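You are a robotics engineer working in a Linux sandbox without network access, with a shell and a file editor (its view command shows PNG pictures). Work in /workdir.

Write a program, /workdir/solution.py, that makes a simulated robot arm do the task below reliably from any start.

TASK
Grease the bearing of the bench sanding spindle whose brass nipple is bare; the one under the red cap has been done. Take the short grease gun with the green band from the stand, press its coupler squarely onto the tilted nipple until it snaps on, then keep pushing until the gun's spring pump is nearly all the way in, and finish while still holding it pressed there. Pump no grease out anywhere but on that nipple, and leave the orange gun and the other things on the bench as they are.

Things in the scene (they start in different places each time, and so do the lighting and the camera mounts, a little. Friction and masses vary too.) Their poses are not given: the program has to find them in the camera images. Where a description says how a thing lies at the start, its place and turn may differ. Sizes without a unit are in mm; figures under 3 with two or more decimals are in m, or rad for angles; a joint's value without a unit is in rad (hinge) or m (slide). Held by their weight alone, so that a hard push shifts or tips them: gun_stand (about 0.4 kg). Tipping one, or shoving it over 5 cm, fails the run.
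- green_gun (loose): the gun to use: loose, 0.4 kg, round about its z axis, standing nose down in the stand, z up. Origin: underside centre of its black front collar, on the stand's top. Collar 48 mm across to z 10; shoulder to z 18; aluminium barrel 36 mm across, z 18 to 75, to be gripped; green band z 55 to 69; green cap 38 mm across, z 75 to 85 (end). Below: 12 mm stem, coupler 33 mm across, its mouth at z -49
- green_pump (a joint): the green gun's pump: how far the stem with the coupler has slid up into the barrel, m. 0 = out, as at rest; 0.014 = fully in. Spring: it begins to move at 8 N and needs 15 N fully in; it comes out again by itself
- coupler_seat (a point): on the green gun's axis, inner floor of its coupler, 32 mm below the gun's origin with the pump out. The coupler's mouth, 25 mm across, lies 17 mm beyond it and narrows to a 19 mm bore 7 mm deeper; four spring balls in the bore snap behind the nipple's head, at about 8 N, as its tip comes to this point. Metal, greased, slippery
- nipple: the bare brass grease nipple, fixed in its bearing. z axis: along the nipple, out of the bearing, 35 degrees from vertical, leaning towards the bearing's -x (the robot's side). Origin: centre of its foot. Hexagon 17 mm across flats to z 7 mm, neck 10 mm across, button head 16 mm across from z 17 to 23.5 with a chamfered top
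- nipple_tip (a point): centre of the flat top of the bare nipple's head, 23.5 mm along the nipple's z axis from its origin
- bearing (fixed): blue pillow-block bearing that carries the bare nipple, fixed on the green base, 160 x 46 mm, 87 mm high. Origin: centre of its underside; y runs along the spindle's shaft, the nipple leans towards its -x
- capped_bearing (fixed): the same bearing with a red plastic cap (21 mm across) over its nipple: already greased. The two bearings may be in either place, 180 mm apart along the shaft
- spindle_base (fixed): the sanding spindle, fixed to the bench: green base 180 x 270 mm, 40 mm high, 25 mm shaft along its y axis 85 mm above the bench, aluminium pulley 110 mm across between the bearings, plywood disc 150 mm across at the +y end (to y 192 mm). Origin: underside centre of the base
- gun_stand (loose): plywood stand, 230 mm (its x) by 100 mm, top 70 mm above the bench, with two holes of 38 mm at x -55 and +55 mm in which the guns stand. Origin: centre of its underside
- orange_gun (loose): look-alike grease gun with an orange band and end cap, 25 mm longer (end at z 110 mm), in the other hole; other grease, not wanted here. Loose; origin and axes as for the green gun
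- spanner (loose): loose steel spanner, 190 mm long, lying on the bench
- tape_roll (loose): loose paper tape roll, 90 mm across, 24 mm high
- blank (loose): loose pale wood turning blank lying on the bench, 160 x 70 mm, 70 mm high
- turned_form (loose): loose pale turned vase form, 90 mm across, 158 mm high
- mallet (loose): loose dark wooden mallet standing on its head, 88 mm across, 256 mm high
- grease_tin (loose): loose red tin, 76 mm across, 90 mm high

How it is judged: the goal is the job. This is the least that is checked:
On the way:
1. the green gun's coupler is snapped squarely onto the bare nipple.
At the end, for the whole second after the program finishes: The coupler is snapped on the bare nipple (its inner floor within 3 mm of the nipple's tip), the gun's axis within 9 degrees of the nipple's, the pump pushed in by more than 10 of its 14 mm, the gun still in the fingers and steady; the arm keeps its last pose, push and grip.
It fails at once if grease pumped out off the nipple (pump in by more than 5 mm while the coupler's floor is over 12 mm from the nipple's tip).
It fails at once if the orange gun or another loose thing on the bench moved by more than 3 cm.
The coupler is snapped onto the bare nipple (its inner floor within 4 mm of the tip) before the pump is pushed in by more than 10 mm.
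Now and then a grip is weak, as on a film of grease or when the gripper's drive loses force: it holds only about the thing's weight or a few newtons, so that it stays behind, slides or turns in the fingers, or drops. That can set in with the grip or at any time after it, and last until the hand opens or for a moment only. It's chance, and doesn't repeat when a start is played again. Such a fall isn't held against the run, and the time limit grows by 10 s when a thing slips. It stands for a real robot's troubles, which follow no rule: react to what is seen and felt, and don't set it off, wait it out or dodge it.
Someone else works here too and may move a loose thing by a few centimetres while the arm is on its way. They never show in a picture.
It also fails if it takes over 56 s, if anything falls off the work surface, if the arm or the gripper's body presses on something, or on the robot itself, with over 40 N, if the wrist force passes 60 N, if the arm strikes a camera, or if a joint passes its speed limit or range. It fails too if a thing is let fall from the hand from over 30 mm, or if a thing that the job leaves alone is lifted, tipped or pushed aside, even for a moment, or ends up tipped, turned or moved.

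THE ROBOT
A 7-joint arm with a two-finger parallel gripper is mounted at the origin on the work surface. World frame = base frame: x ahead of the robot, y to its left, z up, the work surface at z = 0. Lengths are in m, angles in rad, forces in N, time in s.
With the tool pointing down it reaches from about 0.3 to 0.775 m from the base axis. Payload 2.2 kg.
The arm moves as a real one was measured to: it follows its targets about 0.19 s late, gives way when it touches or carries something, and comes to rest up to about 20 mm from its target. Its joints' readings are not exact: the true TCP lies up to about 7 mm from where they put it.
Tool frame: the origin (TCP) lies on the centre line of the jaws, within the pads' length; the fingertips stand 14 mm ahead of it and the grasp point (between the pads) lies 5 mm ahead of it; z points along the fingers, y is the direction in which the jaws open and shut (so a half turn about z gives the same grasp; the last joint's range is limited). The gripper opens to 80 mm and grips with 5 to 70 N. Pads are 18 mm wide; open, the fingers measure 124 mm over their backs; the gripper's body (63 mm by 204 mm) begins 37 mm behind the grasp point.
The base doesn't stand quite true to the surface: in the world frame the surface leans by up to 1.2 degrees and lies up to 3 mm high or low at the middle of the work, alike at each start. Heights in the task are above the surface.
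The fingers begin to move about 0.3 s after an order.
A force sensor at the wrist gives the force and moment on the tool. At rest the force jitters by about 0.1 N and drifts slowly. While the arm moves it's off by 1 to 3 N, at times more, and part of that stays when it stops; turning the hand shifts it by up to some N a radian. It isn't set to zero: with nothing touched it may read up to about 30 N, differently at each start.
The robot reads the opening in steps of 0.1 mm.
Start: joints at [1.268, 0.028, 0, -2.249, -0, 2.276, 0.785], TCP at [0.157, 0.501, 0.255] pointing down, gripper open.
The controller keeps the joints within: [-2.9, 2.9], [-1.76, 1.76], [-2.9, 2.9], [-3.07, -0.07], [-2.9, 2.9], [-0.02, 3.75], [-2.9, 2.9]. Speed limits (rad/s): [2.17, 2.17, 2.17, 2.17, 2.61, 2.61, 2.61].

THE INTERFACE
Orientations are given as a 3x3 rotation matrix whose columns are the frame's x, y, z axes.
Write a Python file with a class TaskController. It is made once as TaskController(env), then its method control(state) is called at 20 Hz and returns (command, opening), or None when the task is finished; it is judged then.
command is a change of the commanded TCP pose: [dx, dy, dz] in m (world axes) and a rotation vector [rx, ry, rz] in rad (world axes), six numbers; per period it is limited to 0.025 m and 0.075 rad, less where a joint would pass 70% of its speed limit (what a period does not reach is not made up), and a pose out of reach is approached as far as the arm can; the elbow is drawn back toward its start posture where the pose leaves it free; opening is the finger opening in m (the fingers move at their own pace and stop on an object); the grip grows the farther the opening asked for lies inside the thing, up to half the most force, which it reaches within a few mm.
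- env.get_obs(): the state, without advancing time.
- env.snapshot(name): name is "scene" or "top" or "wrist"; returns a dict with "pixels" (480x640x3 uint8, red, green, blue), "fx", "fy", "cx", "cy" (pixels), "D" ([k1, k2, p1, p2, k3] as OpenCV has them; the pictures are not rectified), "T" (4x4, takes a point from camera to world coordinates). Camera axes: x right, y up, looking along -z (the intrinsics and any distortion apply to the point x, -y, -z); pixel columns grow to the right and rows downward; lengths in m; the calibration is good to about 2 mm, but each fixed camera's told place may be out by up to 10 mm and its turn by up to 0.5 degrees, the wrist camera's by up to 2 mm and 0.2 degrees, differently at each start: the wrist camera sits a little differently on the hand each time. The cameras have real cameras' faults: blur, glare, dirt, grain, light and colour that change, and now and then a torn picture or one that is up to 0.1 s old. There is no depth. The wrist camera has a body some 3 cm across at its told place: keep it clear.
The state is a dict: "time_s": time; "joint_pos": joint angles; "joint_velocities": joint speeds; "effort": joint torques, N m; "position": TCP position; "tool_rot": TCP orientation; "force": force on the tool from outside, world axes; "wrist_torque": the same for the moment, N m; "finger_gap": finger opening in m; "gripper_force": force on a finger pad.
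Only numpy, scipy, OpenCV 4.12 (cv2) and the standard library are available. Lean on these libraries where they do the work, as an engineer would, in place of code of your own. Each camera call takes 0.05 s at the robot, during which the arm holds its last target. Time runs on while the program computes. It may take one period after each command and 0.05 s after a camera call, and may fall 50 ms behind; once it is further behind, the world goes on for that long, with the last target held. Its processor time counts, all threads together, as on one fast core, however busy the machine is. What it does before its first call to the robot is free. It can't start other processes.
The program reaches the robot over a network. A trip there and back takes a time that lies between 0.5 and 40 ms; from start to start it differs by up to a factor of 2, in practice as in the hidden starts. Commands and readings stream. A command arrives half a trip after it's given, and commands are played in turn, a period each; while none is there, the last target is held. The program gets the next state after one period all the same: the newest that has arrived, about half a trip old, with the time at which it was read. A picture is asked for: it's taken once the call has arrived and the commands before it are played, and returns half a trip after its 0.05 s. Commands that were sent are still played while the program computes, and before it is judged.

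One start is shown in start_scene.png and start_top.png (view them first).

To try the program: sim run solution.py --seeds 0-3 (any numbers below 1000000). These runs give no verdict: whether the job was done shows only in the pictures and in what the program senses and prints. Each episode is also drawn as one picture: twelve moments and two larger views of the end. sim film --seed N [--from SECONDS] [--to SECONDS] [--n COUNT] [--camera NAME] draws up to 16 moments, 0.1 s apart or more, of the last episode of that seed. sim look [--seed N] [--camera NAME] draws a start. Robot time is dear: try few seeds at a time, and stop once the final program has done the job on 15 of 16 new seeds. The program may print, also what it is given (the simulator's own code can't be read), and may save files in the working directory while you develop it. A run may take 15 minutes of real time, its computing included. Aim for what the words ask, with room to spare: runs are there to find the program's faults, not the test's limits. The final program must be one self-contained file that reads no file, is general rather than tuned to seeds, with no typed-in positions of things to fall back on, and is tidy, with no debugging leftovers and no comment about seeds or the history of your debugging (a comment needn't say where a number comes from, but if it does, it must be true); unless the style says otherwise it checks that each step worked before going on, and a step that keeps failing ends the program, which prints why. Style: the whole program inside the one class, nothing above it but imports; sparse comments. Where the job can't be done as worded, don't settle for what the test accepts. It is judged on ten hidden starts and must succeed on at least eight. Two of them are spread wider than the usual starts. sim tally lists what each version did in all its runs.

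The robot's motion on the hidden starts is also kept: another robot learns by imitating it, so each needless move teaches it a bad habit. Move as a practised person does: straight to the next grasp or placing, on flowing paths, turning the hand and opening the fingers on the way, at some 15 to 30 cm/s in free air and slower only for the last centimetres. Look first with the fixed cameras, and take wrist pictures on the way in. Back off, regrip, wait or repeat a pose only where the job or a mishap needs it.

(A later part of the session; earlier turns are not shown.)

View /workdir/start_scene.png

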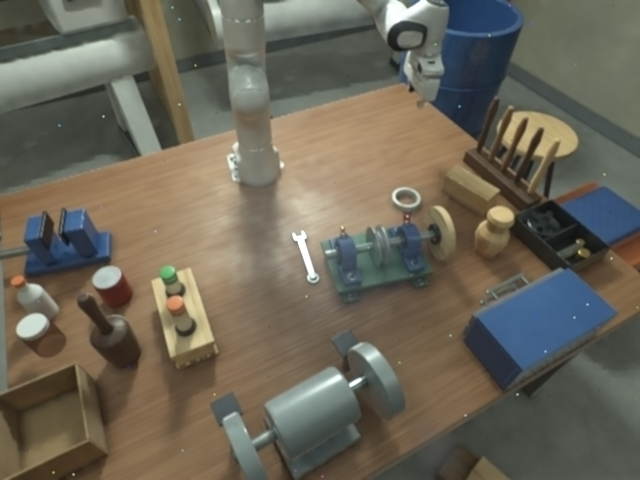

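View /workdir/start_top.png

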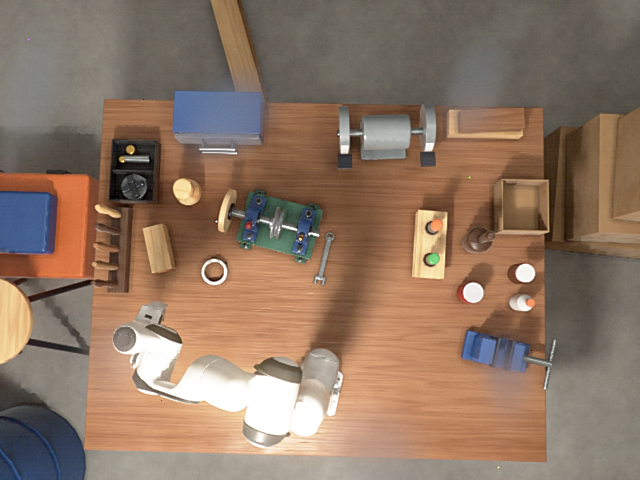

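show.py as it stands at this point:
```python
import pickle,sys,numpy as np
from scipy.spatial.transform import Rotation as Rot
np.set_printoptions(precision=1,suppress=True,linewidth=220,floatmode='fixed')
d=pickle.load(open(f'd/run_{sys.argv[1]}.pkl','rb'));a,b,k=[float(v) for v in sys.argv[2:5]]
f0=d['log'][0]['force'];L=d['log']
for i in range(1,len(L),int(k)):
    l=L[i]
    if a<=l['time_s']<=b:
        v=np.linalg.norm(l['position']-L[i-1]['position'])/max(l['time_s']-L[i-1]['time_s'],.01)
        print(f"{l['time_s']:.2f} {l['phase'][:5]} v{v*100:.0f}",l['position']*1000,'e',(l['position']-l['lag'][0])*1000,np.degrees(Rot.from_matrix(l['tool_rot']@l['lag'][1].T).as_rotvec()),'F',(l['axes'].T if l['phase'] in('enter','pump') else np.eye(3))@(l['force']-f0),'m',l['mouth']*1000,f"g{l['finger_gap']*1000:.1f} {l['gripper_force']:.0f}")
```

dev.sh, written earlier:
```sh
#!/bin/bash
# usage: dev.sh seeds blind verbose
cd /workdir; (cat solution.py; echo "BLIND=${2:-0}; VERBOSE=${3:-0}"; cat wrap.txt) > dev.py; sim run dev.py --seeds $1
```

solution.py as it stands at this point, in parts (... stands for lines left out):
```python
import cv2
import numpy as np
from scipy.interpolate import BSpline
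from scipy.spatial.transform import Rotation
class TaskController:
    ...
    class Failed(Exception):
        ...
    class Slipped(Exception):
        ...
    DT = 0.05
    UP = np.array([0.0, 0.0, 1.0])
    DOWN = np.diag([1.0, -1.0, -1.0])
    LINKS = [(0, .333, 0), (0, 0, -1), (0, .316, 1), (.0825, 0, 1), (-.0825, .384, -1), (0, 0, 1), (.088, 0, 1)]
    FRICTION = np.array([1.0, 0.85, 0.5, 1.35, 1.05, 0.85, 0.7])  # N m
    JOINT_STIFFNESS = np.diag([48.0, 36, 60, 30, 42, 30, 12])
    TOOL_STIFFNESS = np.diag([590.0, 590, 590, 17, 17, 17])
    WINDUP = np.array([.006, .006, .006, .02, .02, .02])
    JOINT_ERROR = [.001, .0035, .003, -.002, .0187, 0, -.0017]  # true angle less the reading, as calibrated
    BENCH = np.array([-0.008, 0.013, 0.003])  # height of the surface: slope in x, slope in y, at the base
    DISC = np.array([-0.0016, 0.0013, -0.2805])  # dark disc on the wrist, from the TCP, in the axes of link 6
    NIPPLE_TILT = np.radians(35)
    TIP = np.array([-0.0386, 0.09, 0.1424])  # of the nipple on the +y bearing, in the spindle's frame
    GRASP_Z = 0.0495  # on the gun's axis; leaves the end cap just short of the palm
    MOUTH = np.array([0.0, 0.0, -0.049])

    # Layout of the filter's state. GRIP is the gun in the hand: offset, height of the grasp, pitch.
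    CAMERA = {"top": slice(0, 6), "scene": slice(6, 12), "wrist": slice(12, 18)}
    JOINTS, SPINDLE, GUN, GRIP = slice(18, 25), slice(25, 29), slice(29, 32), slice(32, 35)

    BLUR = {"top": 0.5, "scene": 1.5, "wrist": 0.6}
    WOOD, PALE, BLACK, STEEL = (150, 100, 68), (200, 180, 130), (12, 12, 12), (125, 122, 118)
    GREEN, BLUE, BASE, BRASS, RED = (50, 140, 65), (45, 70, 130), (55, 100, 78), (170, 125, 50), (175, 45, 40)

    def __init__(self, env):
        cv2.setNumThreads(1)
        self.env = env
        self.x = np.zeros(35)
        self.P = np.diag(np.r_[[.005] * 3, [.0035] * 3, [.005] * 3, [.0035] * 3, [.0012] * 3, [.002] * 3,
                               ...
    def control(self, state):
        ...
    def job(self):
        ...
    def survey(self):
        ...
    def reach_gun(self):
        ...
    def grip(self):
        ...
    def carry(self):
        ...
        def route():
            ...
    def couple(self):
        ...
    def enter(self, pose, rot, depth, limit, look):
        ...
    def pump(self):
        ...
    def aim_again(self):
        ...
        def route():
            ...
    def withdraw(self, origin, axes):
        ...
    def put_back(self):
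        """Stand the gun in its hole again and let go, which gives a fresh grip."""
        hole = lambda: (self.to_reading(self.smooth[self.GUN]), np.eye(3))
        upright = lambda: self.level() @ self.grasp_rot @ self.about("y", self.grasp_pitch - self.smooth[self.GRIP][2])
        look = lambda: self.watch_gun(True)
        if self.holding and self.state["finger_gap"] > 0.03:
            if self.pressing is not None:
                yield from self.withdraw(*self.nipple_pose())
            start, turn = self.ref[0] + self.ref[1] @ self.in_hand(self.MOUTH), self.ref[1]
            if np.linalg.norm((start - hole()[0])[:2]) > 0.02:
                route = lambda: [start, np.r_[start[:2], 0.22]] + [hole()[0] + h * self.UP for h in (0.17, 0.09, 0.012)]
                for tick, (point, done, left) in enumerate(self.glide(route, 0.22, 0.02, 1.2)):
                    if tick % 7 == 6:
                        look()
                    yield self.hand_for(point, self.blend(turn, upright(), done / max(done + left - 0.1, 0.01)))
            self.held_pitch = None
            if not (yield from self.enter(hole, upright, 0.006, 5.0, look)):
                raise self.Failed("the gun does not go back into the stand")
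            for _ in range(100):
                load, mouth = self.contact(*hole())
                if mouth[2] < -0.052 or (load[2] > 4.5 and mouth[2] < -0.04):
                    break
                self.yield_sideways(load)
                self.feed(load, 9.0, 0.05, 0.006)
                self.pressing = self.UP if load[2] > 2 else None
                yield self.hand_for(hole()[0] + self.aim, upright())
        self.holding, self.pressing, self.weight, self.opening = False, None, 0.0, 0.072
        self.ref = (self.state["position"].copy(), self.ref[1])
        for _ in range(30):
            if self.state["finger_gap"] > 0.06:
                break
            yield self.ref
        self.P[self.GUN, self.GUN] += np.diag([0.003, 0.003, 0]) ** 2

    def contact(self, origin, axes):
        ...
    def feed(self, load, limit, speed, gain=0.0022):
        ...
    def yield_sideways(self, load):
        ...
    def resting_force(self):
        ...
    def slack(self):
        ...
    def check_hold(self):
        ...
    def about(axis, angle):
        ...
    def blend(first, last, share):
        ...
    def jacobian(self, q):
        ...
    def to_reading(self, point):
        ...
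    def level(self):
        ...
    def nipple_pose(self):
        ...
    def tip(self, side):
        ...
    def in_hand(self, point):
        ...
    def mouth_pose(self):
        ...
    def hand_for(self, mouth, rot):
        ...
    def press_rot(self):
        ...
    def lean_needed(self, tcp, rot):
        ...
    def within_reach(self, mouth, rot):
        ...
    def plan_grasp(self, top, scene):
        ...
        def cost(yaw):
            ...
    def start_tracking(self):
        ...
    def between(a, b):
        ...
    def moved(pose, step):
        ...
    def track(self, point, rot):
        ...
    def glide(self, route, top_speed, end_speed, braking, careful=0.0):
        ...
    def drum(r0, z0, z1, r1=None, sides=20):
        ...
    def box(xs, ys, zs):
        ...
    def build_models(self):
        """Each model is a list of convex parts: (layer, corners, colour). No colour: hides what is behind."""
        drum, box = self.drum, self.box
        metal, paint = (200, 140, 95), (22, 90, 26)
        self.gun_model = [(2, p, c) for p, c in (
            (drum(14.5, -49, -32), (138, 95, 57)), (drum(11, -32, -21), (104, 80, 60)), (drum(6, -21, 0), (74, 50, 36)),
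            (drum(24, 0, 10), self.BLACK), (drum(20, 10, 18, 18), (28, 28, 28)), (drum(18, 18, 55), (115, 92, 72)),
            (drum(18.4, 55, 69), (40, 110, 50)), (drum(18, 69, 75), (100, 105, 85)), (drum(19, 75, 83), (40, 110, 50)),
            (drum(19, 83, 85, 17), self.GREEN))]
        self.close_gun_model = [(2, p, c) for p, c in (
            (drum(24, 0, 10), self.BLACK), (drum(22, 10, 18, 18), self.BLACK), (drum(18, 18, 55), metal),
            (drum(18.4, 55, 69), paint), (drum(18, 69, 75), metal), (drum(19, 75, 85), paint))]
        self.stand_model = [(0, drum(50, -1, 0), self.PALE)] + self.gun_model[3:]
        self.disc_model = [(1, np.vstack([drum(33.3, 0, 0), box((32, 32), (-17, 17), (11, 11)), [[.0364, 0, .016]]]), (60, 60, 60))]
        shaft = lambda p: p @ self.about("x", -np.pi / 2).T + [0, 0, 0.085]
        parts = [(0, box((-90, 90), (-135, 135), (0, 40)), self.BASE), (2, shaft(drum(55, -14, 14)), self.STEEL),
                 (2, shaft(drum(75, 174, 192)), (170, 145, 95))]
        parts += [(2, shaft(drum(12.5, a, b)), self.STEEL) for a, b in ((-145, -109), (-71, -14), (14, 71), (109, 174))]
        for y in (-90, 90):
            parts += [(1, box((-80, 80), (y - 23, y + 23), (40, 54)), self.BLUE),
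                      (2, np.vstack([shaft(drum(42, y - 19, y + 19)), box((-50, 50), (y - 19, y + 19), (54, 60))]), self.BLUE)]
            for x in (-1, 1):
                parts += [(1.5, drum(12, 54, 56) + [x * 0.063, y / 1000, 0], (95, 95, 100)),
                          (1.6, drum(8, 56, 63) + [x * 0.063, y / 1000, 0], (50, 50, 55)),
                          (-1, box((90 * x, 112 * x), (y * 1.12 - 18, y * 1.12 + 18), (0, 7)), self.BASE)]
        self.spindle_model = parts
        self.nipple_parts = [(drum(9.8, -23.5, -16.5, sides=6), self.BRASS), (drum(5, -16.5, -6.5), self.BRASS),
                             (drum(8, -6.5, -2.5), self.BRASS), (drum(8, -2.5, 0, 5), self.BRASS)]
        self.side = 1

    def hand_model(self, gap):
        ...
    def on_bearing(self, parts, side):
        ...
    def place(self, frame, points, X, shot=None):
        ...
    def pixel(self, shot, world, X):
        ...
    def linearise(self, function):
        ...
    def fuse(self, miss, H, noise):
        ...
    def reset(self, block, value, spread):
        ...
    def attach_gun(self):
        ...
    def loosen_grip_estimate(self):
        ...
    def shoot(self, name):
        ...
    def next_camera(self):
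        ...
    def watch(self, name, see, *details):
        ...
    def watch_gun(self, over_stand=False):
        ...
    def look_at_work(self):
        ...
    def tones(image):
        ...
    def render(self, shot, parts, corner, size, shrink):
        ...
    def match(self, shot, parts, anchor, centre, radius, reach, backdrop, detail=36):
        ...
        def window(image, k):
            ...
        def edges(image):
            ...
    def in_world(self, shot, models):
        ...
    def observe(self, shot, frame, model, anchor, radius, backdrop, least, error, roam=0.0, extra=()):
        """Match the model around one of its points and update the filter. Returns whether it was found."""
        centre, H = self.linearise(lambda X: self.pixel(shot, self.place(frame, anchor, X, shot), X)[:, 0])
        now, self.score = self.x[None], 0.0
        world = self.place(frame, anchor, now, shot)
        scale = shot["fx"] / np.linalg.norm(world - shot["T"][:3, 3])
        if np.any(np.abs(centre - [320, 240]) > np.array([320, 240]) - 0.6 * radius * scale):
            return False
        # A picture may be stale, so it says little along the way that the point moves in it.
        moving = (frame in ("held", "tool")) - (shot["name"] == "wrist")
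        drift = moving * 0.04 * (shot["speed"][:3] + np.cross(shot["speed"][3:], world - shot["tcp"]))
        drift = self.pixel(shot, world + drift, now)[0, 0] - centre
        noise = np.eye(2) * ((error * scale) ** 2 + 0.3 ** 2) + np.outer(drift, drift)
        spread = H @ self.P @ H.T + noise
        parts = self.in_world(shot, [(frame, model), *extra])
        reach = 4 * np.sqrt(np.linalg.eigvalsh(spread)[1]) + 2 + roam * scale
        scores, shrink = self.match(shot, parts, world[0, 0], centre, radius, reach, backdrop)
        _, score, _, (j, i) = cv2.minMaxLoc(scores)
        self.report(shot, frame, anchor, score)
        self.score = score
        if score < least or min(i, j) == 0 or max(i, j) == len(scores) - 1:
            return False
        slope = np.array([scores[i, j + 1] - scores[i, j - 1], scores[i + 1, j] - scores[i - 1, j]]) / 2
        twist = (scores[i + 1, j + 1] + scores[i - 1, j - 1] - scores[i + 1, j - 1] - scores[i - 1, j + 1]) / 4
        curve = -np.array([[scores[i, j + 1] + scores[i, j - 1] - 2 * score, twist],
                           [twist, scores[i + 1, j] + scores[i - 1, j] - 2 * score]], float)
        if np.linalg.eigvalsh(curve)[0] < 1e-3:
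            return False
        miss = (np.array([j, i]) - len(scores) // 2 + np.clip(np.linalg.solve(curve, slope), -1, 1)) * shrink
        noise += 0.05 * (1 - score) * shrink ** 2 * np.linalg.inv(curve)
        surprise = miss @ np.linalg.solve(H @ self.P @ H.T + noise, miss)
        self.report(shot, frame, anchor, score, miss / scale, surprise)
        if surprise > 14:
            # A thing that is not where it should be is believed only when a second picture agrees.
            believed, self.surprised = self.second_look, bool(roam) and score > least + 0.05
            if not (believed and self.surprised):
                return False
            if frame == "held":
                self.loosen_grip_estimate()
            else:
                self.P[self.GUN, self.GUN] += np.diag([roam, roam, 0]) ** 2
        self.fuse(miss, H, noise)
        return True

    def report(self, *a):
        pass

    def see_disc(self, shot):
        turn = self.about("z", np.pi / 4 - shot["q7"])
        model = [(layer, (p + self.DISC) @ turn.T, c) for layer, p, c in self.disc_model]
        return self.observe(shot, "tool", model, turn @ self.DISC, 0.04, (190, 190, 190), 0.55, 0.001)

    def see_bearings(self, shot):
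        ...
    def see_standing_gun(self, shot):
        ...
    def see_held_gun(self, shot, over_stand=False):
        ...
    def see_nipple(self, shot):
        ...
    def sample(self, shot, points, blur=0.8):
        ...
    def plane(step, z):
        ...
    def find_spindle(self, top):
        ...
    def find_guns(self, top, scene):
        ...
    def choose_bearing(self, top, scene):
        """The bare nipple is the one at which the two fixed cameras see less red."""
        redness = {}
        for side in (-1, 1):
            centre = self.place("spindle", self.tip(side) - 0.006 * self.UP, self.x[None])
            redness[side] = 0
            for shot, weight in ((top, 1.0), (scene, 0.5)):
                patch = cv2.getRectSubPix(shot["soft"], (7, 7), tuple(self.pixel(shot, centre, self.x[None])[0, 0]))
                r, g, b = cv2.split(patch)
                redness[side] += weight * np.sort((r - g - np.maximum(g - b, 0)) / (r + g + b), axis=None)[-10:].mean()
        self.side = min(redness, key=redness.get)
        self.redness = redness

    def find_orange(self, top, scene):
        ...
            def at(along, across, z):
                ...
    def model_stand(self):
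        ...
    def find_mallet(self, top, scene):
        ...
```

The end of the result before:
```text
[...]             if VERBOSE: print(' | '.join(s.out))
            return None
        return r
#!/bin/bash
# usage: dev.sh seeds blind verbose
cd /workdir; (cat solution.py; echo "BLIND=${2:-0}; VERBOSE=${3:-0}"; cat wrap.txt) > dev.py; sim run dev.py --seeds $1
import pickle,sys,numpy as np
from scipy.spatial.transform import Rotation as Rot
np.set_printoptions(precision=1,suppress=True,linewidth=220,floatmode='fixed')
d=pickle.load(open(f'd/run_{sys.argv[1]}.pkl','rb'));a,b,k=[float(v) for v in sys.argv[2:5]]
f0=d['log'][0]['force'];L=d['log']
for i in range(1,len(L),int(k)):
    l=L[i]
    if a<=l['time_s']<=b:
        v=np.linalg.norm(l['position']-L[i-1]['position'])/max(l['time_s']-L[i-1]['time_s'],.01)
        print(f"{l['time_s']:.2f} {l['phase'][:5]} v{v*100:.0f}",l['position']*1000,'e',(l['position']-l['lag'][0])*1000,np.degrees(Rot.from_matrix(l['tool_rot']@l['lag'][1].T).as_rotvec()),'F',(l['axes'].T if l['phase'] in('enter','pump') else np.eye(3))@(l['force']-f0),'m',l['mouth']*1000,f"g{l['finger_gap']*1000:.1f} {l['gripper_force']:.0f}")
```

```bash
cd /workdir && sed -n 696,735p solution.py; echo ......; sed -n 896,960p solution.py
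```

```bash
cd /workdir && export OMP_NUM_THREADS=1; for t in 5767f 1c4c0 a54b3; do echo == $t; python3 show.py $t 10.5 20 3; done; ls pics | tail -12
```

```text

        def edges(image):
            tones = self.tones(cv2.GaussianBlur(image.astype(np.float32), (0, 0), 0.7))
            return (tones - cv2.GaussianBlur(tones, (0, 0), 2.5))[pad:-pad, pad:-pad]

        colours, cover, hidden = self.render(shot, parts, middle - (n + pad) * shrink, 2 * (n + pad) + 1, shrink)
        mask = (cv2.dilate(cover, np.ones((5, 5))) > 0.3) & ~hidden
        if backdrop == "inside":
            mask, backdrop = cv2.erode(cover, np.ones((3, 3))) > 0.9, self.BLACK
        mask = mask[pad:-pad, pad:-pad] & (np.hypot(*np.mgrid[-n:n + 1, -n:n + 1]) <= n)
        if mask.sum() < 0.5 * n * n:
            return np.zeros((3, 3), np.float32), shrink
        image, before = edges(window(shot["pixels"], n + m + pad)), 0
        if backdrop == "before":
            first = self.first[shot["name"]]
            backdrop = window(first, n + pad)
            colours *= np.median(first[120:360:8, 160:480:8], axis=(0, 1)) / self.WOOD
            image, before = image - edges(window(first, n + m + pad)), edges(backdrop)
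        # A lens blurs light, not grey levels, which makes dark things look slimmer.
        blur = lambda a: cv2.GaussianBlur(a, (0, 0), 0.2 + self.BLUR[shot["name"]] / shrink)
        light = blur(colours ** 2 / np.maximum(cover, 1e-3)[..., None]) + (1 - blur(cover))[..., None] * np.square(backdrop)
        template = (edges(np.sqrt(np.maximum(light, 0))) - before) * mask[..., None]
        energy = cv2.matchTemplate(np.sum(image ** 2, 2), mask.astype(np.float32), cv2.TM_CCORR) + 1e-4 * mask.sum()
        return cv2.matchTemplate(image, template, cv2.TM_CCORR) / np.sqrt(energy * np.sum(template ** 2) + 1e-9), shrink

    def in_world(self, shot, models):
        parts = []
        for frame, model in models:
            corners = self.place(frame, np.vstack([p for _, p, _ in model]), self.x[None], shot)[0]
            pieces = np.split(corners, np.cumsum([len(p) for _, p, _ in model])[:-1])
            parts += [(layer, p, colour) for (layer, _, colour), p in zip(model, pieces)]
        return parts

    def observe(self, shot, frame, model, anchor, radius, backdrop, least, error, roam=0.0, extra=()):
        """Match the model around one of its points and update the filter. Returns whether it was found."""
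        centre, H = self.linearise(lambda X: self.pixel(shot, self.place(frame, anchor, X, shot), X)[:, 0])
        now, self.score = self.x[None], 0.0
        world = self.place(frame, anchor, now, shot)
        scale = shot["fx"] / np.linalg.norm(world - shot["T"][:3, 3])
        if np.any(np.abs(centre - [320, 240]) > np.array([320, 240]) - 0.6 * radius * scale):
......

    def model_stand(self):
        turn = self.about("z", np.arctan2(self.orange[1], self.orange[0]))
        other = [(self.drum(24, 0, 10), self.BLACK), (self.drum(22, 10, 18, 18), self.BLACK),
                 (self.drum(18, 18, 80), (150, 135, 105)), (self.drum(19, 80, 110), (205, 110, 60))]
        self.stand_model = [(0, self.box((-60, 170), (-50, 50), (-12, 0)) @ turn.T, self.PALE)] + self.gun_model[3:] + [
            (2, p + np.r_[self.orange, 0], c) for p, c in other]

    def find_mallet(self, top, scene):
        """The way from the gun to the tall mallet, if that seems to stand near. A false find only turns the hand."""
        gun = self.x[self.GUN] * [1, 1, 0]
        offsets = np.mgrid[-0.2:0.2:0.005, -0.2:0.2:0.005, 0:1].reshape(3, -1).T
        offsets = offsets[(np.linalg.norm(offsets, axis=1) > 0.09) & (np.linalg.norm(offsets[:, :2] - self.orange, axis=1) > 0.09)]
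        parts = [(1, self.drum(44, 0, 95, 38) + gun, (70, 48, 40)), (2, self.drum(15, 95, 256) + gun, (70, 48, 40))]
        total = 0
        for shot in (top, scene):
            where = self.pixel(shot, (gun + np.vstack([[0, 0, 0], offsets]) + 0.06 * self.UP)[None], self.x[None])[0]
            scores, shrink = self.match(shot, parts, gun, where[0], 0.08, 140, self.WOOD, 18)
            shifts = ((where[1:] - where[0]) / shrink + len(scores) // 2).astype(np.float32)
            total = total + cv2.remap(cv2.dilate(scores, np.ones((3, 3))), shifts[None], None, cv2.INTER_LINEAR)[0]
        return [offsets[np.argmax(total), :2]] if total.max() > 0.52 else []
```

```text
== 5767f
10.70 carry v16 [365.9 211.8 302.3] e [ -7.5 -15.1   2.5] [-0.1  0.5 -0.2] F [ 1.0 -0.5 -3.4] m [ -8.7 -55.4  92.5] g35.4 35
10.97 carry v10 [370.9 244.7 294.2] e [-12.1  -5.4  11.3] [-0.7 -0.2 -0.1] F [ 0.2  0.2 -3.6] m [ -4.5 -24.4  80.1] g35.4 35
11.25 carry v9 [385.4 254.9 272.9] e [-8.7 -5.5  6.8] [-0.8 -0.1 -0.2] F [ 0.6  0.2 -3.2] m [ -3.7 -16.8  53.8] g35.4 35
11.47 carry v7 [394.8 261.9 259.6] e [-4.4 -5.0  2.1] [-0.3  0.4 -0.1] F [ 0.6  0.2 -3.8] m [ -3.4 -10.4  37.2] g35.4 35
11.68 carry v5 [400.1 268.9 252.3] e [-3.9 -2.6  2.7] [ 0.2  0.5 -0.2] F [ 0.3 -0.1 -3.1] m [-2.5 -3.6 27.7] g35.4 35
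11.82 carry v4 [403.2 272.5 247.5] e [-3.3 -0.5  1.9] [ 0.3  0.3 -0.3] F [ 0.4 -0.1 -3.9] m [-1.8 -0.5 21.8] g35.4 35
11.97 enter v3 [406.1 273.5 243.3] e [-2.7 -0.4  1.2] [ 0.2  0.2 -0.3] F [-1.8 -0.2 -3.4] m [-1.5 -0.1 16.7] g35.4 35
12.12 enter v2 [408.6 273.3 240.1] e [-2.1 -1.1  0.9] [ 0.1  0.1 -0.1] F [-1.8 -0.5 -3.5] m [-1.2 -0.7 12.7] g35.4 35
12.33 enter v2 [411.4 273.4 236.5] e [-1.7 -1.3  1.2] [ 0.1  0.1 -0.1] F [-2.1 -0.3 -3.3] m [-0.8 -1.0  8.1] g35.4 35
12.48 enter v2 [412.9 273.9 234.6] e [-1.5 -1.0  1.3] [ 0.1  0.1 -0.1] F [-1.9 -0.2 -2.8] m [-0.5 -0.7  5.7] g35.4 35
12.63 enter v2 [414.5 274.6 232.0] e [-1.6 -0.6  1.3] [ 0.0  0.0 -0.1] F [-2.0 -0.4 -3.5] m [-0.4 -0.4  2.7] g35.4 35
12.85 enter v1 [416.7 274.4 229.1] e [-1.2 -1.1  1.2] [-0.1 -0.1 -0.1] F [-1.8 -0.9 -3.6] m [-0.1 -1.1 -0.8] g35.4 35
13.00 enter v1 [417.7 274.4 227.6] e [-1.0 -1.1  1.0] [-0.2 -0.1  0.0] F [-1.6 -0.6 -2.9] m [-0.0 -1.3 -2.6] g35.4 35
13.22 enter v1 [419.3 274.9 224.9] e [-0.9 -0.9  0.9] [-0.2 -0.1  0.0] F [-1.7 -0.4 -3.4] m [ 0.0 -1.1 -5.8] g35.4 35
13.37 enter v1 [420.4 275.0 223.7] e [-0.8 -0.9  1.2] [-0.2 -0.1 -0.0] F [-1.9 -0.4 -3.1] m [ 0.3 -1.2 -7.5] g35.4 35
13.52 pump v2 [421.7 275.7 221.3] e [-1.0 -0.5  1.0] [-0.2 -0.2 -0.0] F [-2.4 -0.6 -0.8] m [  0.1  -0.7 -10.1] g35.4 35
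13.67 pump v2 [422.8 276.7 218.6] e [-1.6  0.3  0.9] [-0.2 -0.2  0.0] F [-2.3 -0.8  0.3] m [ -0.3   0.2 -13.0] g35.4 35
13.82 pump v3 [424.5 275.6 215.6] e [-1.9 -1.2  0.8] [-0.4  0.0 -0.1] F [-2.0 -0.2 -4.6] m [ -1.1  -1.6 -16.3] g35.4 35
14.03 pump v1 [426.7 276.0 213.2] e [-2.3 -1.2  2.5] [-0.2 -0.1 -0.0] F [-2.7 -1.0  6.0] m [ -0.2  -1.2 -19.6] g35.4 35
14.18 pump v2 [427.7 276.6 211.4] e [-2.8 -0.8  2.9] [-0.1 -0.2  0.1] F [-2.5 -1.1  7.1] m [ -0.2  -0.5 -21.7] g35.4 35
14.32 pump v2 [429.3 276.8 209.2] e [-3.0 -0.9  3.5] [-0.2 -0.0  0.0] F [-2.4 -0.7  8.4] m [ -0.3  -0.7 -24.3] g35.4 35
14.47 pump v2 [431.0 277.1 206.9] e [-3.2 -0.8  4.1] [-0.2  0.1 -0.0] F [-2.2 -0.9  9.6] m [ -0.4  -0.7 -27.2] g35.4 35
14.62 pump v2 [432.3 277.0 204.7] e [-3.6 -1.2  4.4] [-0.1  0.1  0.0] F [-2.4 -0.0 11.0] m [ -0.5  -0.8 -29.6] g35.4 35
14.78 pump v1 [433.2 277.1 203.2] e [-3.9 -1.3  4.7] [-0.1  0.1  0.1] F [-2.3 -0.6 11.6] m [ -0.6  -0.8 -31.4] g35.4 35
14.98 pump v0 [433.8 277.1 202.2] e [-4.0 -1.3  5.1] [-0.2  0.1  0.1] F [-1.5 -0.6 12.1] m [ -0.7  -0.8 -32.5] g35.4 35
15.13 pump v0 [433.8 277.2 202.2] e [-4.1 -1.3  5.2] [-0.2  0.1  0.2] F [-1.2 -0.8 12.1] m [ -0.8  -0.8 -32.6] g35.4 35
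15.28 pump v0 [433.8 277.2 202.2] e [-4.2 -1.3  5.2] [-0.2  0.1  0.1] F [-0.9 -1.2 12.1] m [ -0.8  -0.8 -32.6] g35.4 35
15.43 job v0 [433.7 277.2 202.2] e [-4.2 -1.3  5.2] [-0.1  0.1  0.1] F [-7.1 -2.4  9.7] m [ -0.8  -0.8 -32.6] g35.4 35
== 1c4c0
10.62 carry v9 [395.2  75.1 281.6] e [-19.7  -4.5  10.8] [-0.6 -0.1 -0.6] F [-1.3  0.0 -4.1] m [ -8.1 -25.0  69.3] g35.4 35
10.89 carry v9 [414.3  76.6 263.5] e [-11.6  -7.1   5.6] [-0.4  0.4 -0.5] F [ 0.2  0.6 -3.8] m [ -4.8 -17.6  44.9] g35.4 35
11.10 carry v6 [424.1  81.3 253.9] e [-8.0 -4.6  3.6] [ 0.3  0.6 -0.5] F [-0.3  0.1 -3.6] m [-4.3 -9.3 32.7] g35.4 35
11.25 carry v5 [429.1  84.0 248.6] e [-6.8 -2.2  3.2] [ 0.5  0.4 -0.5] F [ 0.0  0.4 -3.1] m [-3.8 -4.9 26.2] g35.4 35
11.40 carry v4 [433.4  84.9 243.4] e [-5.3 -1.1  1.8] [ 0.5  0.3 -0.5] F [ 0.3  0.4 -3.7] m [-3.4 -2.7 19.8] g35.4 35
11.55 enter v3 [436.7  84.5 239.6] e [-4.1 -1.1  1.1] [ 0.5  0.2 -0.4] F [-2.2  0.2 -3.1] m [-2.7 -2.1 14.9] g35.4 35
11.76 enter v2 [440.2  83.9 235.7] e [-3.2 -1.1  1.3] [ 0.4  0.2 -0.2] F [-2.0  0.2 -3.5] m [-1.7 -1.7  9.7] g35.4 35
11.91 enter v2 [441.9  83.6 233.7] e [-2.8 -0.9  1.6] [ 0.4  0.2 -0.2] F [-2.2  0.1 -3.0] m [-1.3 -1.5  7.2] g35.4 35
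12.06 enter v2 [443.5  83.7 231.4] e [-2.6 -0.5  1.6] [ 0.3  0.1 -0.1] F [-2.6  0.1 -2.8] m [-1.1 -1.1  4.4] g35.4 35
12.28 enter v2 [446.2  83.0 227.8] e [-2.1 -0.6  1.3] [ 0.1  0.0 -0.1] F [-2.4  0.1 -3.3] m [-0.8 -1.0 -0.1] g35.4 35
12.43 enter v1 [447.3  82.4 226.3] e [-1.8 -0.8  1.2] [ 0.1  0.1 -0.0] F [-2.4  0.4 -3.1] m [-0.5 -1.2 -2.0] g35.4 35
12.57 enter v1 [448.4  82.2 224.5] e [-1.8 -0.7  1.1] [-0.0  0.0  0.0] F [-2.2  0.1 -3.1] m [-0.5 -1.2 -4.1] g35.4 35
12.78 enter v1 [450.0  81.9 222.3] e [-1.8 -0.6  1.5] [-0.1  0.0 -0.0] F [-2.4  0.1 -2.8] m [-0.2 -1.2 -6.8] g35.4 35
12.93 enter v2 [451.3  82.1 220.5] e [-1.6 -0.0  1.3] [-0.1 -0.0  0.0] F [-2.8  0.5 -0.6] m [-0.2 -0.5 -9.0] g35.4 35
13.08 pump v2 [452.3  82.9 217.2] e [-2.2  1.3  0.6] [-0.0  0.0  0.1] F [-3.3  0.4  0.4] m [ -1.5   0.6 -12.0] g35.4 35
13.23 pump v2 [453.6  81.6 214.9] e [-2.7  0.5  1.1] [-0.1  0.2 -0.1] F [-2.2  0.6 -2.5] m [ -1.7  -0.5 -14.8] g35.4 35
13.44 pump v2 [455.6  80.8 211.0] e [-3.4  0.4  1.6] [ 0.3  0.3 -0.1] F [-4.0  0.1  6.1] m [ -2.3  -0.4 -19.2] g35.4 35
13.59 pump v2 [456.5  81.3 209.6] e [-3.8  1.3  2.3] [0.4 0.1 0.1] F [-3.6 -1.2  7.0] m [ -2.2   0.7 -20.9] g35.4 35
13.74 pump v2 [457.8  80.5 207.4] e [-4.1  1.0  2.9] [0.3 0.1 0.1] F [-3.8 -0.3  8.3] m [ -2.2   0.2 -23.4] g35.4 35
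13.89 pump v2 [459.4  80.2 205.1] e [-4.3  1.3  3.6] [0.1 0.2 0.2] F [-3.6 -0.5  9.5] m [ -2.2   0.3 -26.2] g35.4 35
14.04 pump v2 [460.8  79.6 202.7] e [-4.5  1.2  4.0] [0.1 0.2 0.2] F [-3.1 -0.2 10.8] m [ -2.2   0.1 -28.9] g35.4 35
14.19 pump v1 [461.8  79.1 201.0] e [-4.7  1.0  4.4] [0.2 0.2 0.2] F [-2.9  0.0 11.8] m [ -2.2  -0.0 -31.0] g35.4 35
14.41 pump v0 [462.5  78.8 199.8] e [-4.7  0.9  4.7] [0.1 0.3 0.2] F [-2.2  0.1 12.7] m [ -2.3  -0.2 -32.4] g35.4 35
14.56 pump v0 [462.5  78.8 199.8] e [-4.8  0.9  4.8] [0.1 0.3 0.2] F [-2.2  0.2 12.6] m [ -2.3  -0.2 -32.4] g35.4 35
14.71 pump v0 [462.5  78.8 199.8] e [-4.8  0.9  4.8] [0.1 0.3 0.2] F [-2.2  0.1 12.5] m [ -2.3  -0.2 -32.4] g35.4 35
14.86 job v0 [462.5  78.8 199.8] e [-4.8  0.9  4.8] [0.1 0.3 0.2] F [-8.6  2.8  9.2] m [ -2.3  -0.2 -32.4] g35.4 35
== a54b3
10.53 carry v10 [511.8 329.2 272.5] e [-8.1 -3.2  7.0] [ 0.3  0.2 -0.1] F [-0.8  0.2 -4.1] m [ -3.1 -15.6  53.1] g35.4 35
10.75 carry v8 [523.5 333.7 257.9] e [-3.5 -3.5  0.9] [ 0.4  0.4 -0.2] F [-0.1  0.2 -5.7] m [-2.8 -9.3 34.9] g35.4 35
10.96 carry v5 [530.5 339.0 249.2] e [-2.7 -1.0  0.0] [ 0.4  0.4 -0.2] F [-0.6  0.7 -5.1] m [-2.8 -3.0 24.4] g35.4 35
11.11 carry v4 [534.9 340.7 244.5] e [-1.1 -0.1 -0.8] [ 0.2  0.2 -0.2] F [-0.6  0.4 -5.1] m [-1.7 -1.1 18.1] g35.4 35
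11.26 enter v3 [538.8 339.8 240.3] e [ 0.3 -1.1 -1.6] [-0.2  0.2 -0.4] F [-2.8  0.5 -3.8] m [-0.7 -2.1 12.3] g35.4 35
11.41 enter v2 [541.3 339.1 237.6] e [ 0.9 -1.7 -1.6] [-0.1  0.1 -0.3] F [-2.9  0.1 -3.8] m [ 0.1 -2.1  8.6] g35.4 35
11.62 enter v1 [543.5 338.2 235.0] e [ 0.5 -2.3 -0.3] [-0.0 -0.1 -0.1] F [-3.5 -0.1 -4.1] m [ 0.9 -2.3  5.0] g35.4 35
11.77 enter v1 [544.6 338.2 233.6] e [ 0.4 -2.1  0.2] [-0.2 -0.3  0.0] F [-3.4  0.2 -3.8] m [ 1.3 -2.1  3.2] g35.4 35
11.92 enter v2 [546.2 338.6 231.7] e [ 0.7 -1.6  0.1] [-0.3 -0.4  0.1] F [-3.1 -0.0 -4.1] m [ 1.8 -1.7  0.7] g35.4 35
12.12 enter v1 [547.7 338.7 229.2] e [ 0.7 -1.2 -0.1] [-0.3 -0.5  0.2] F [-3.3  0.1 -4.2] m [ 1.7 -1.2 -2.4] g35.4 35
12.28 enter v1 [548.2 338.6 228.0] e [ 0.4 -1.3 -0.1] [-0.1 -0.4 -0.0] F [-3.4  0.0 -3.9] m [ 1.3 -1.4 -3.8] g35.4 35
12.48 enter v1 [549.2 338.9 226.3] e [-0.1 -0.8  0.4] [ 0.1 -0.4 -0.2] F [-3.2  0.3 -3.9] m [ 1.0 -0.9 -5.7] g35.4 35
12.63 enter v1 [550.0 339.2 224.9] e [-0.3 -0.4  0.5] [ 0.1 -0.4 -0.3] F [-3.5 -0.0 -3.8] m [ 0.8 -0.5 -7.4] g35.4 35
12.78 pump v1 [550.8 339.8 223.1] e [-1.0  0.5  0.8] [ 0.3 -0.3 -0.3] F [-4.2 -0.1 -1.3] m [ 0.2  0.6 -9.2] g35.4 35
12.93 pump v1 [551.3 340.1 221.9] e [-2.2  1.0  2.2] [ 0.3 -0.4 -0.3] F [-3.8 -0.4 -0.0] m [  0.1   0.9 -10.5] g35.4 35
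13.08 pump v2 [552.7 339.7 220.1] e [-2.7  0.8  3.2] [ 0.4 -0.4 -0.5] F [-3.4 -0.4 -2.0] m [  0.2   0.5 -12.9] g35.4 35
13.29 pump v1 [555.6 339.4 215.9] e [-2.6  0.9  3.1] [ 0.6 -0.2 -0.6] F [-4.1 -2.2  5.5] m [ -0.0   0.8 -18.0] g35.4 35
13.44 pump v0 [555.7 340.2 216.1] e [-3.9  2.0  5.4] [ 0.4 -0.3 -0.5] F [-4.6 -2.2  5.0] m [  0.2   1.5 -17.8] g35.4 35
13.59 pump v0 [555.9 340.2 215.8] e [-5.5  2.4  7.8] [ 0.3 -0.3 -0.4] F [-5.4 -1.9  5.4] m [  0.2   1.4 -18.2] g35.4 35
13.74 pump v1 [556.7 339.8 214.8] e [-6.7  2.7  9.7] [ 0.4 -0.2 -0.3] F [-4.5 -1.2  6.0] m [  0.2   1.3 -19.6] g35.4 35
13.95 pump v1 [557.7 339.2 213.2] e [-8.2  3.0 12.3] [ 0.4 -0.2 -0.1] F [-4.6 -0.9  6.9] m [  0.1   1.1 -21.6] g35.4 35
14.10 pump v1 [558.2 338.9 212.3] e [-9.0  3.0 13.6] [ 0.3 -0.1 -0.1] F [-4.3 -0.6  7.5] m [  0.0   0.7 -22.6] g35.4 35
14.25 pump v1 [559.2 338.8 210.9] e [-9.8  3.3 14.8] [ 0.2 -0.1 -0.1] F [-4.1 -0.6  8.0] m [  0.0   0.7 -24.4] g35.4 35
14.40 pump v1 [560.5 338.6 209.1] e [-10.3   3.4  15.8] [ 0.2 -0.0 -0.1] F [-4.0 -0.5  9.2] m [  0.0   0.6 -26.6] g35.4 35
14.55 pump v1 [561.4 338.5 207.8] e [-11.0   3.5  16.7] [ 0.1  0.0 -0.0] F [-4.0 -0.4  9.4] m [ -0.0   0.5 -28.2] g35.4 35
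14.70 pump v0 [561.9 338.5 207.2] e [-11.7   3.6  17.8] [ 0.0  0.1 -0.0] F [-4.0 -0.6  9.9] m [ -0.0   0.5 -29.0] g35.4 35
14.85 pump v0 [562.2 338.4 206.7] e [-12.4   3.7  18.8] [ 0.0  0.1 -0.0] F [-3.9 -0.6 10.5] m [ -0.0   0.4 -29.6] g35.4 35
15.00 pump v1 [562.7 338.3 205.9] e [-12.9   3.7  19.6] [ 0.1  0.0 -0.0] F [-3.8 -0.3 11.0] m [ -0.0   0.4 -30.5] g35.4 35
15.15 pump v1 [563.3 338.2 205.0] e [-13.3   3.7  20.2] [ 0.0  0.1 -0.0] F [-3.9 -0.5 11.7] m [ -0.1   0.4 -31.6] g35.4 35
15.37 pump v0 [563.4 338.2 204.9] e [-13.9   3.9  21.2] [-0.1  0.2  0.0] F [-3.6 -0.2 11.7] m [ -0.1   0.2 -31.8] g35.4 35
15.52 pump v0 [563.4 338.3 205.0] e [-13.9   4.0  21.4] [-0.2  0.2  0.0] F [-4.2 -0.1 11.7] m [ -0.1   0.2 -31.7] g35.4 35
15.67 pump v0 [563.3 338.4 205.2] e [-14.0   4.1  21.5] [-0.2  0.2 -0.1] F [-4.5 -0.7 11.6] m [ -0.1   0.1 -31.6] g35.4 35
15.82 job v0 [563.4 338.5 205.0] e [-13.9   4.2  21.4] [-0.3  0.1 -0.1] F [-10.7   0.6   6.9] m [ -0.0   0.1 -31.7] g35.4 35
film_42_12.png
film_42_3.png
film_50_13.png
film_50_14.png
film_50_15.png
film_50_16.png
film_50_17.png
film_50_18.png
film_50_19.png
film_50_20.png
look_1.png
part_0_3.png
```

View /workdir/pics/film_50_18.png

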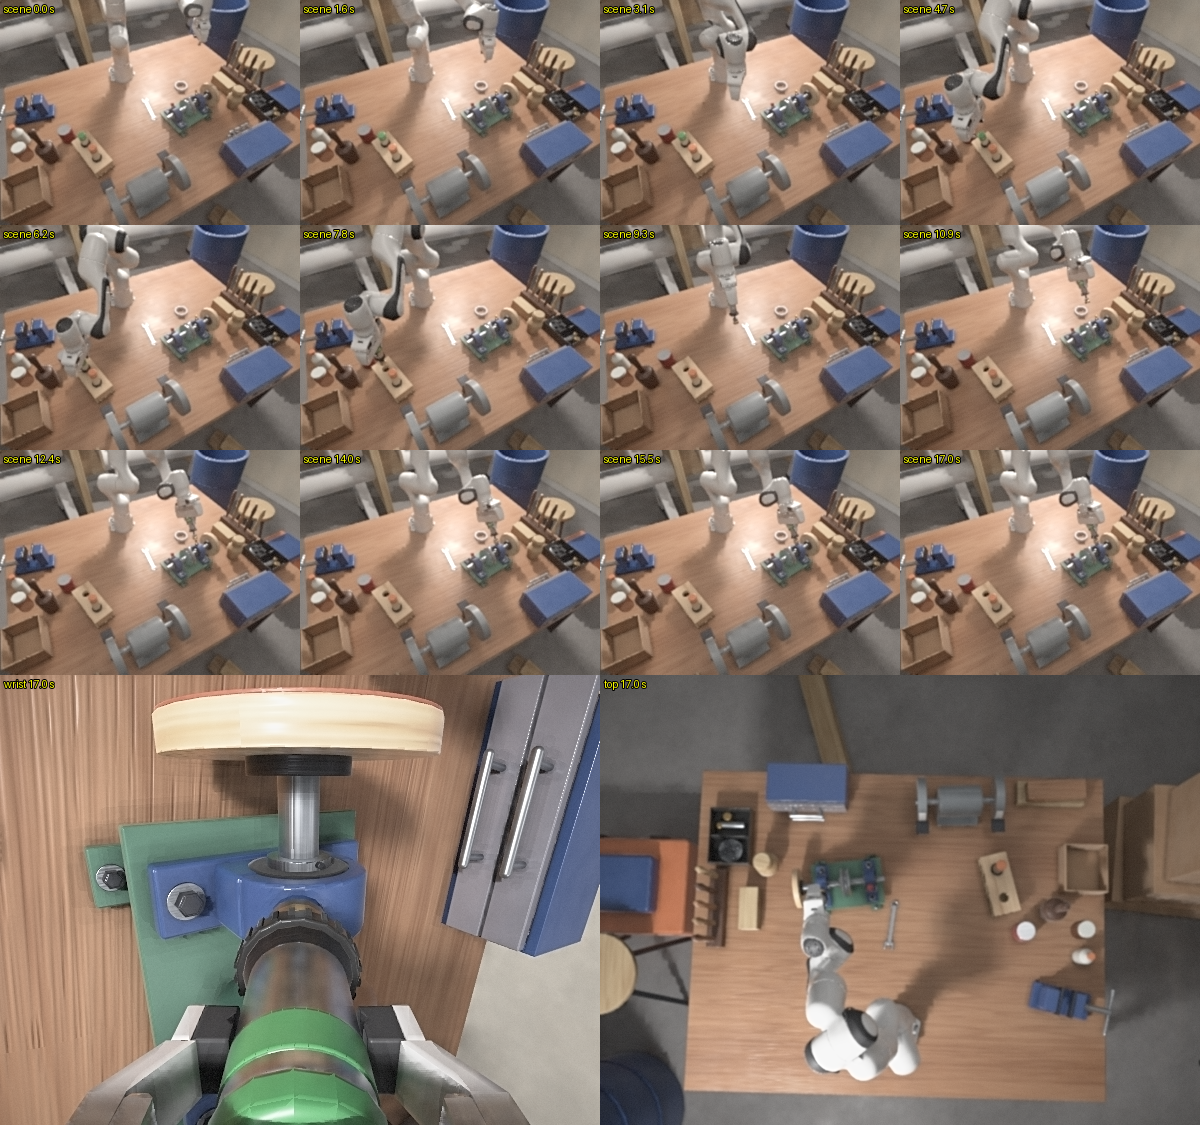

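```bash
cd /workdir && cp solution.py sol_before_clean.py && python3 - <<'E'
s=open('solution.py').read()
def rep(a,b):
    global s
    assert s.count(a)==1,(a,s.count(a)); s=s.replace(a,b)
rep("        self.report(shot, frame, anchor, score)\n","")
rep("        self.report(shot, frame, anchor, score, miss / scale, surprise)\n","")
rep("    def report(self, *a):\n        pass\n\n","")
rep("        self.redness = redness\n","")
rep("GREEN, BLUE, BASE, BRASS, RED = (50, 140, 65), (45, 70, 130), (55, 100, 78), (170, 125, 50), (175, 45, 40)","GREEN, BLUE, BASE, BRASS = (50, 140, 65), (45, 70, 130), (55, 100, 78), (170, 125, 50)")
rep("        self.side = 1\n","")
rep("""        self.holding, self.pressing, self.weight, self.opening = False, None, 0.0, 0.072
""","""        self.holding = self.coupled = False
        self.pressing, self.weight, self.opening = None, 0.0, 0.072
""")
open('solution.py','w').write(s)
w=open('wrap.txt').read()
w=w.replace("""s.ctx=(shot,frame,anchor); r=super().observe(shot,frame,model,anchor,*a,**k); s.ctx=None; return r""",
"""s.ctx=(shot,frame,anchor); s.miss=''; r=super().observe(shot,frame,model,anchor,*a,**k); s.ctx=None
        s.out.append(f"{s.state['time_s']:.1f} {shot['name'][0]}{frame[:2]} {s.score:.2f}{s.miss}{'!' if s.surprised else ''}"+(f" G{(s.x[s.GRIP]*[1e3,1e3,57.3]).round(0)}" if r and frame=='held' else '')); return r""")
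w=w.replace("        if s.ctx:\n","        if s.ctx:\n            s.miss=f' ({miss[0]:.1f},{miss[1]:.1f})'\n")
w=w.replace("""        try: r=super().control(st)
        except Exception: traceback.print_exc(); r=None
""","""        if WEAK:
            ph=s.phase()
            if ph==WEAK[0] and s.w0 is None: s.w0=st['time_s']+WEAK[1]
            if s.w0 is not None and (s.opening>.05 and st['time_s']>s.w0+.2 or st['time_s']>s.w0+WEAK[2]): s.wdone=True
            s.weak=s.w0 is not None and st['time_s']>=s.w0 and not s.wdone
            if s.weak and st['finger_gap']<WEAK[3]+.0004: st=dict(st,gripper_force=35)
        try: r=super().control(st)
        except Exception: traceback.print_exc(); r=None
        if r is not None and s.weak: r=(r[0],max(r[1],WEAK[3]))
""")
w=w.replace("    ctx=None\n","    ctx=w0=None; wdone=weak=False\n").replace("s.shots[:60]","s.shots[:110]").replace("('b' if BLIND else '')","('b' if BLIND else '')+('w' if WEAK else '')")
open('wrap.txt','w').write(w)
d=open('dev.sh').read().replace('VERBOSE=${3:-0}"','VERBOSE=${3:-0}; WEAK=${4:-None}"');open('dev.sh','w').write(d)
E
sim tally | tail -30; ./dev.sh 14 0 1 "('grip',0,99,0.0364)"
```

```text
version 1, grab.py: 16 runs, on seeds 0-15; peak wrist force 0 N, highest fall 0 mm, largest shift of a thing to be left alone 0 mm
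version 2, ex1.py: 1 runs, on seeds 3; peak wrist force 6 N, highest fall 0 mm, largest shift of a thing to be left alone 0 mm
version 3, ex2.py: 2 runs, on seeds 0-1; peak wrist force 2 N, highest fall 0 mm, largest shift of a thing to be left alone 0 mm
version 4, ex3.py: 1 runs, on seeds 1; peak wrist force 2 N, highest fall 0 mm, largest shift of a thing to be left alone 0 mm
version 5, dev.py: 1 runs, on seeds 0; peak wrist force 49 N, highest fall 0 mm, largest shift of a thing to be left alone 1 mm
version 6, dev.py: 4 runs, on seeds 1-4; peak wrist force 34 N, highest fall 0 mm, largest shift of a thing to be left alone 3 mm
version 7, dev.py: 4 runs, on seeds 0-3; peak wrist force 36 N, highest fall 0 mm, largest shift of a thing to be left alone 2 mm
version 8, dev.py: 8 runs, on seeds 3-10; peak wrist force 60 N, highest fall 0 mm, largest shift of a thing to be left alone 1 mm
version 9, dev.py: 1 runs, on seeds 10; peak wrist force 47 N, highest fall 0 mm, largest shift of a thing to be left alone 0 mm
version 10, dev.py: 4 runs, on seeds 3,10-12; peak wrist force 38 N, highest fall 0 mm, largest shift of a thing to be left alone 1 mm
version 11, dev.py: 8 runs, on seeds 13-20; peak wrist force 24 N, highest fall 0 mm, largest shift of a thing to be left alone 2 mm
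The program as it stands hasn't run.
seed 14: ran (18.77 s, 0.53 s of it while the program computed)
  peaks (forces smoothed over 0.04 s; joint_speed as a share of its limit): {'wrist_N': 12.73, 'joint_speed': 0.63}
  printed:
    64f70w wrist mean 97 mouth [  0.6  -6.7 -46.6] grip [-1.  61.3 -3.8] spin 1.6 q4min -2.641 cpu max 0.16
    0.0 tto 0.70 (-2.8,1.7) | 0.0 tsp 0.64 (1.5,-0.6) | 0.0 tsp 0.60 (-0.4,-1.0) | 0.0 tst 0.90 (3.0,-2.3) | 0.0 ssp 0.33 (1.1,-3.2) | 0.0 ssp 0.32 (0.1,-0.5) | 0.0 sst 0.61 (0.3,0.1) | 3.0 tto 0.82 (-0.9,-0.3) | 3.6 sst 0.64 (-0.0,0.1) | 3.9 wst 0.85 (0.1,2.2) | 4.1 tto 0.86 (-1.3,0.1) | 4.2 wst 0.77 (1.4,0.5) | 4.4 sst 0.63 (0.0,-0.2) | 4.5 wst 0.78 (1.2,0.5) | 4.6 tto 0.82 (-0.3,-0.1) | 4.8 wst 0.77 (0.3,0.7) | 7.1 whe 0.41 | 7.1 whe 0.35 | 7.2 she 0.00 | 7.9 whe 0.25 | 7.9 whe 0.44 | 8.0 she 0.00 | 8.0 she 0.54 (1.6,7.1) G[-1. 49.  0.] | 8.3 whe 0.25 | 8.3 whe 0.41 | 8.3 wsp 0.43 | 8.6 tto 0.79 (-0.4,-0.3) | 8.7 whe 0.19 | 8.7 whe 0.44 | 8.7 wsp 0.59 (1.7,1.5) | 8.8 she 0.62! | 8.8 she 0.66 (1.4,7.9)! G[-1. 51.  0.] | 8.8 she 0.54 (1.6,8.8)! G[-2. 63. -1.] | 8.8 she 0.64 (-0.2,3.8)! G[-2. 65. -2.] | 9.0 whe 0.40 | 9.0 whe 0.71 (-1.5,-4.3) G[-2. 66. -2.] | 9.0 wsp 0.68 (0.7,1.4) | 9.2 tto 0.76 (-0.1,-0.1) | 9.3 whe 0.37 | 9.3 whe 0.72 (-0.8,-0.5) G[-2. 66. -2.] | 9.3 wsp 0.78 (1.3,0.5) | 9.5 she 0.61 (1.3,-2.1) G[-0. 64. -2.] | 9.5 she 0.71 (1.6,-1.4) G[-0. 64. -0.] | 9.7 whe 0.29 | 9.7 whe 0.61 (-1.2,0.5) G[-0. 64. -0.] | 9.7 wsp 0.74 (0.4,0.8) | 9.9 tto 0.76 (0.2,-0.1) | 10.5 whe 0.48 (-5.1,4.4) G[-0. 64. -1.] | 10.5 whe 0.69 (1.8,-0.9) G[-0. 64. -1.] | 10.5 wsp 0.00 | 11.0 she 0.70 (-1.7,1.0) G[-0. 64. -2.] | 11.0 she 0.78 (-1.3,0.6) G[-0. 63. -2.] | 11.5 whe 0.51 (-4.1,-0.6) G[-0. 63. -2.] | 11.5 whe 0.67 (3.0,0.3) G[-0. 63. -2.] | 11.5 wsp 0.00 | 11.9 tto 0.75 (0.1,-0.2) | 12.4 whe 0.45 (-1.4,0.3) G[-0. 63. -2.] | 12.4 whe 0.68 (1.2,-1.6) G[-0. 63. -2.] | 12.4 wsp 0.00 | 12.8 she 0.68 (-0.8,1.0) G[-0. 64. -2.] | 12.8 she 0.68 (-0.3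,0.5) G[-0. 64. -2.] | 13.3 whe 0.48 (0.1,4.8) G[-0. 64. -3.] | 13.3 whe 0.66 (1.3,3.4) G[-1. 63. -3.] | 13.3 wsp 0.00 | 13.8 tto 0.75 (0.3,-0.1) | 14.2 whe 0.56 (-0.7,6.0) G[-1. 63. -3.] | 14.2 whe 0.51 (2.5,9.4) G[-1. 63. -3.] | 14.2 wsp 0.00 | 14.7 she 0.66 (-1.7,-1.5) G[-1. 62. -3.] | 14.7 she 0.60 (-1.0,-0.9) G[-0. 62. -3.] | 15.1 whe 0.45 (-2.2,9.0) G[-1. 61. -3.] | 15.1 whe 0.48 | 15.7 whe 0.47 (-1.3,5.7) G[-1. 61. -4.] | 15.7 whe 0.43 | 16.8 whe 0.48 (-1.1,3.6) G[-1. 61. -4.] | 16.8 whe 0.43
seed 14 drawn, picture: /workdir/pics/film_51_14.png
1 run
```

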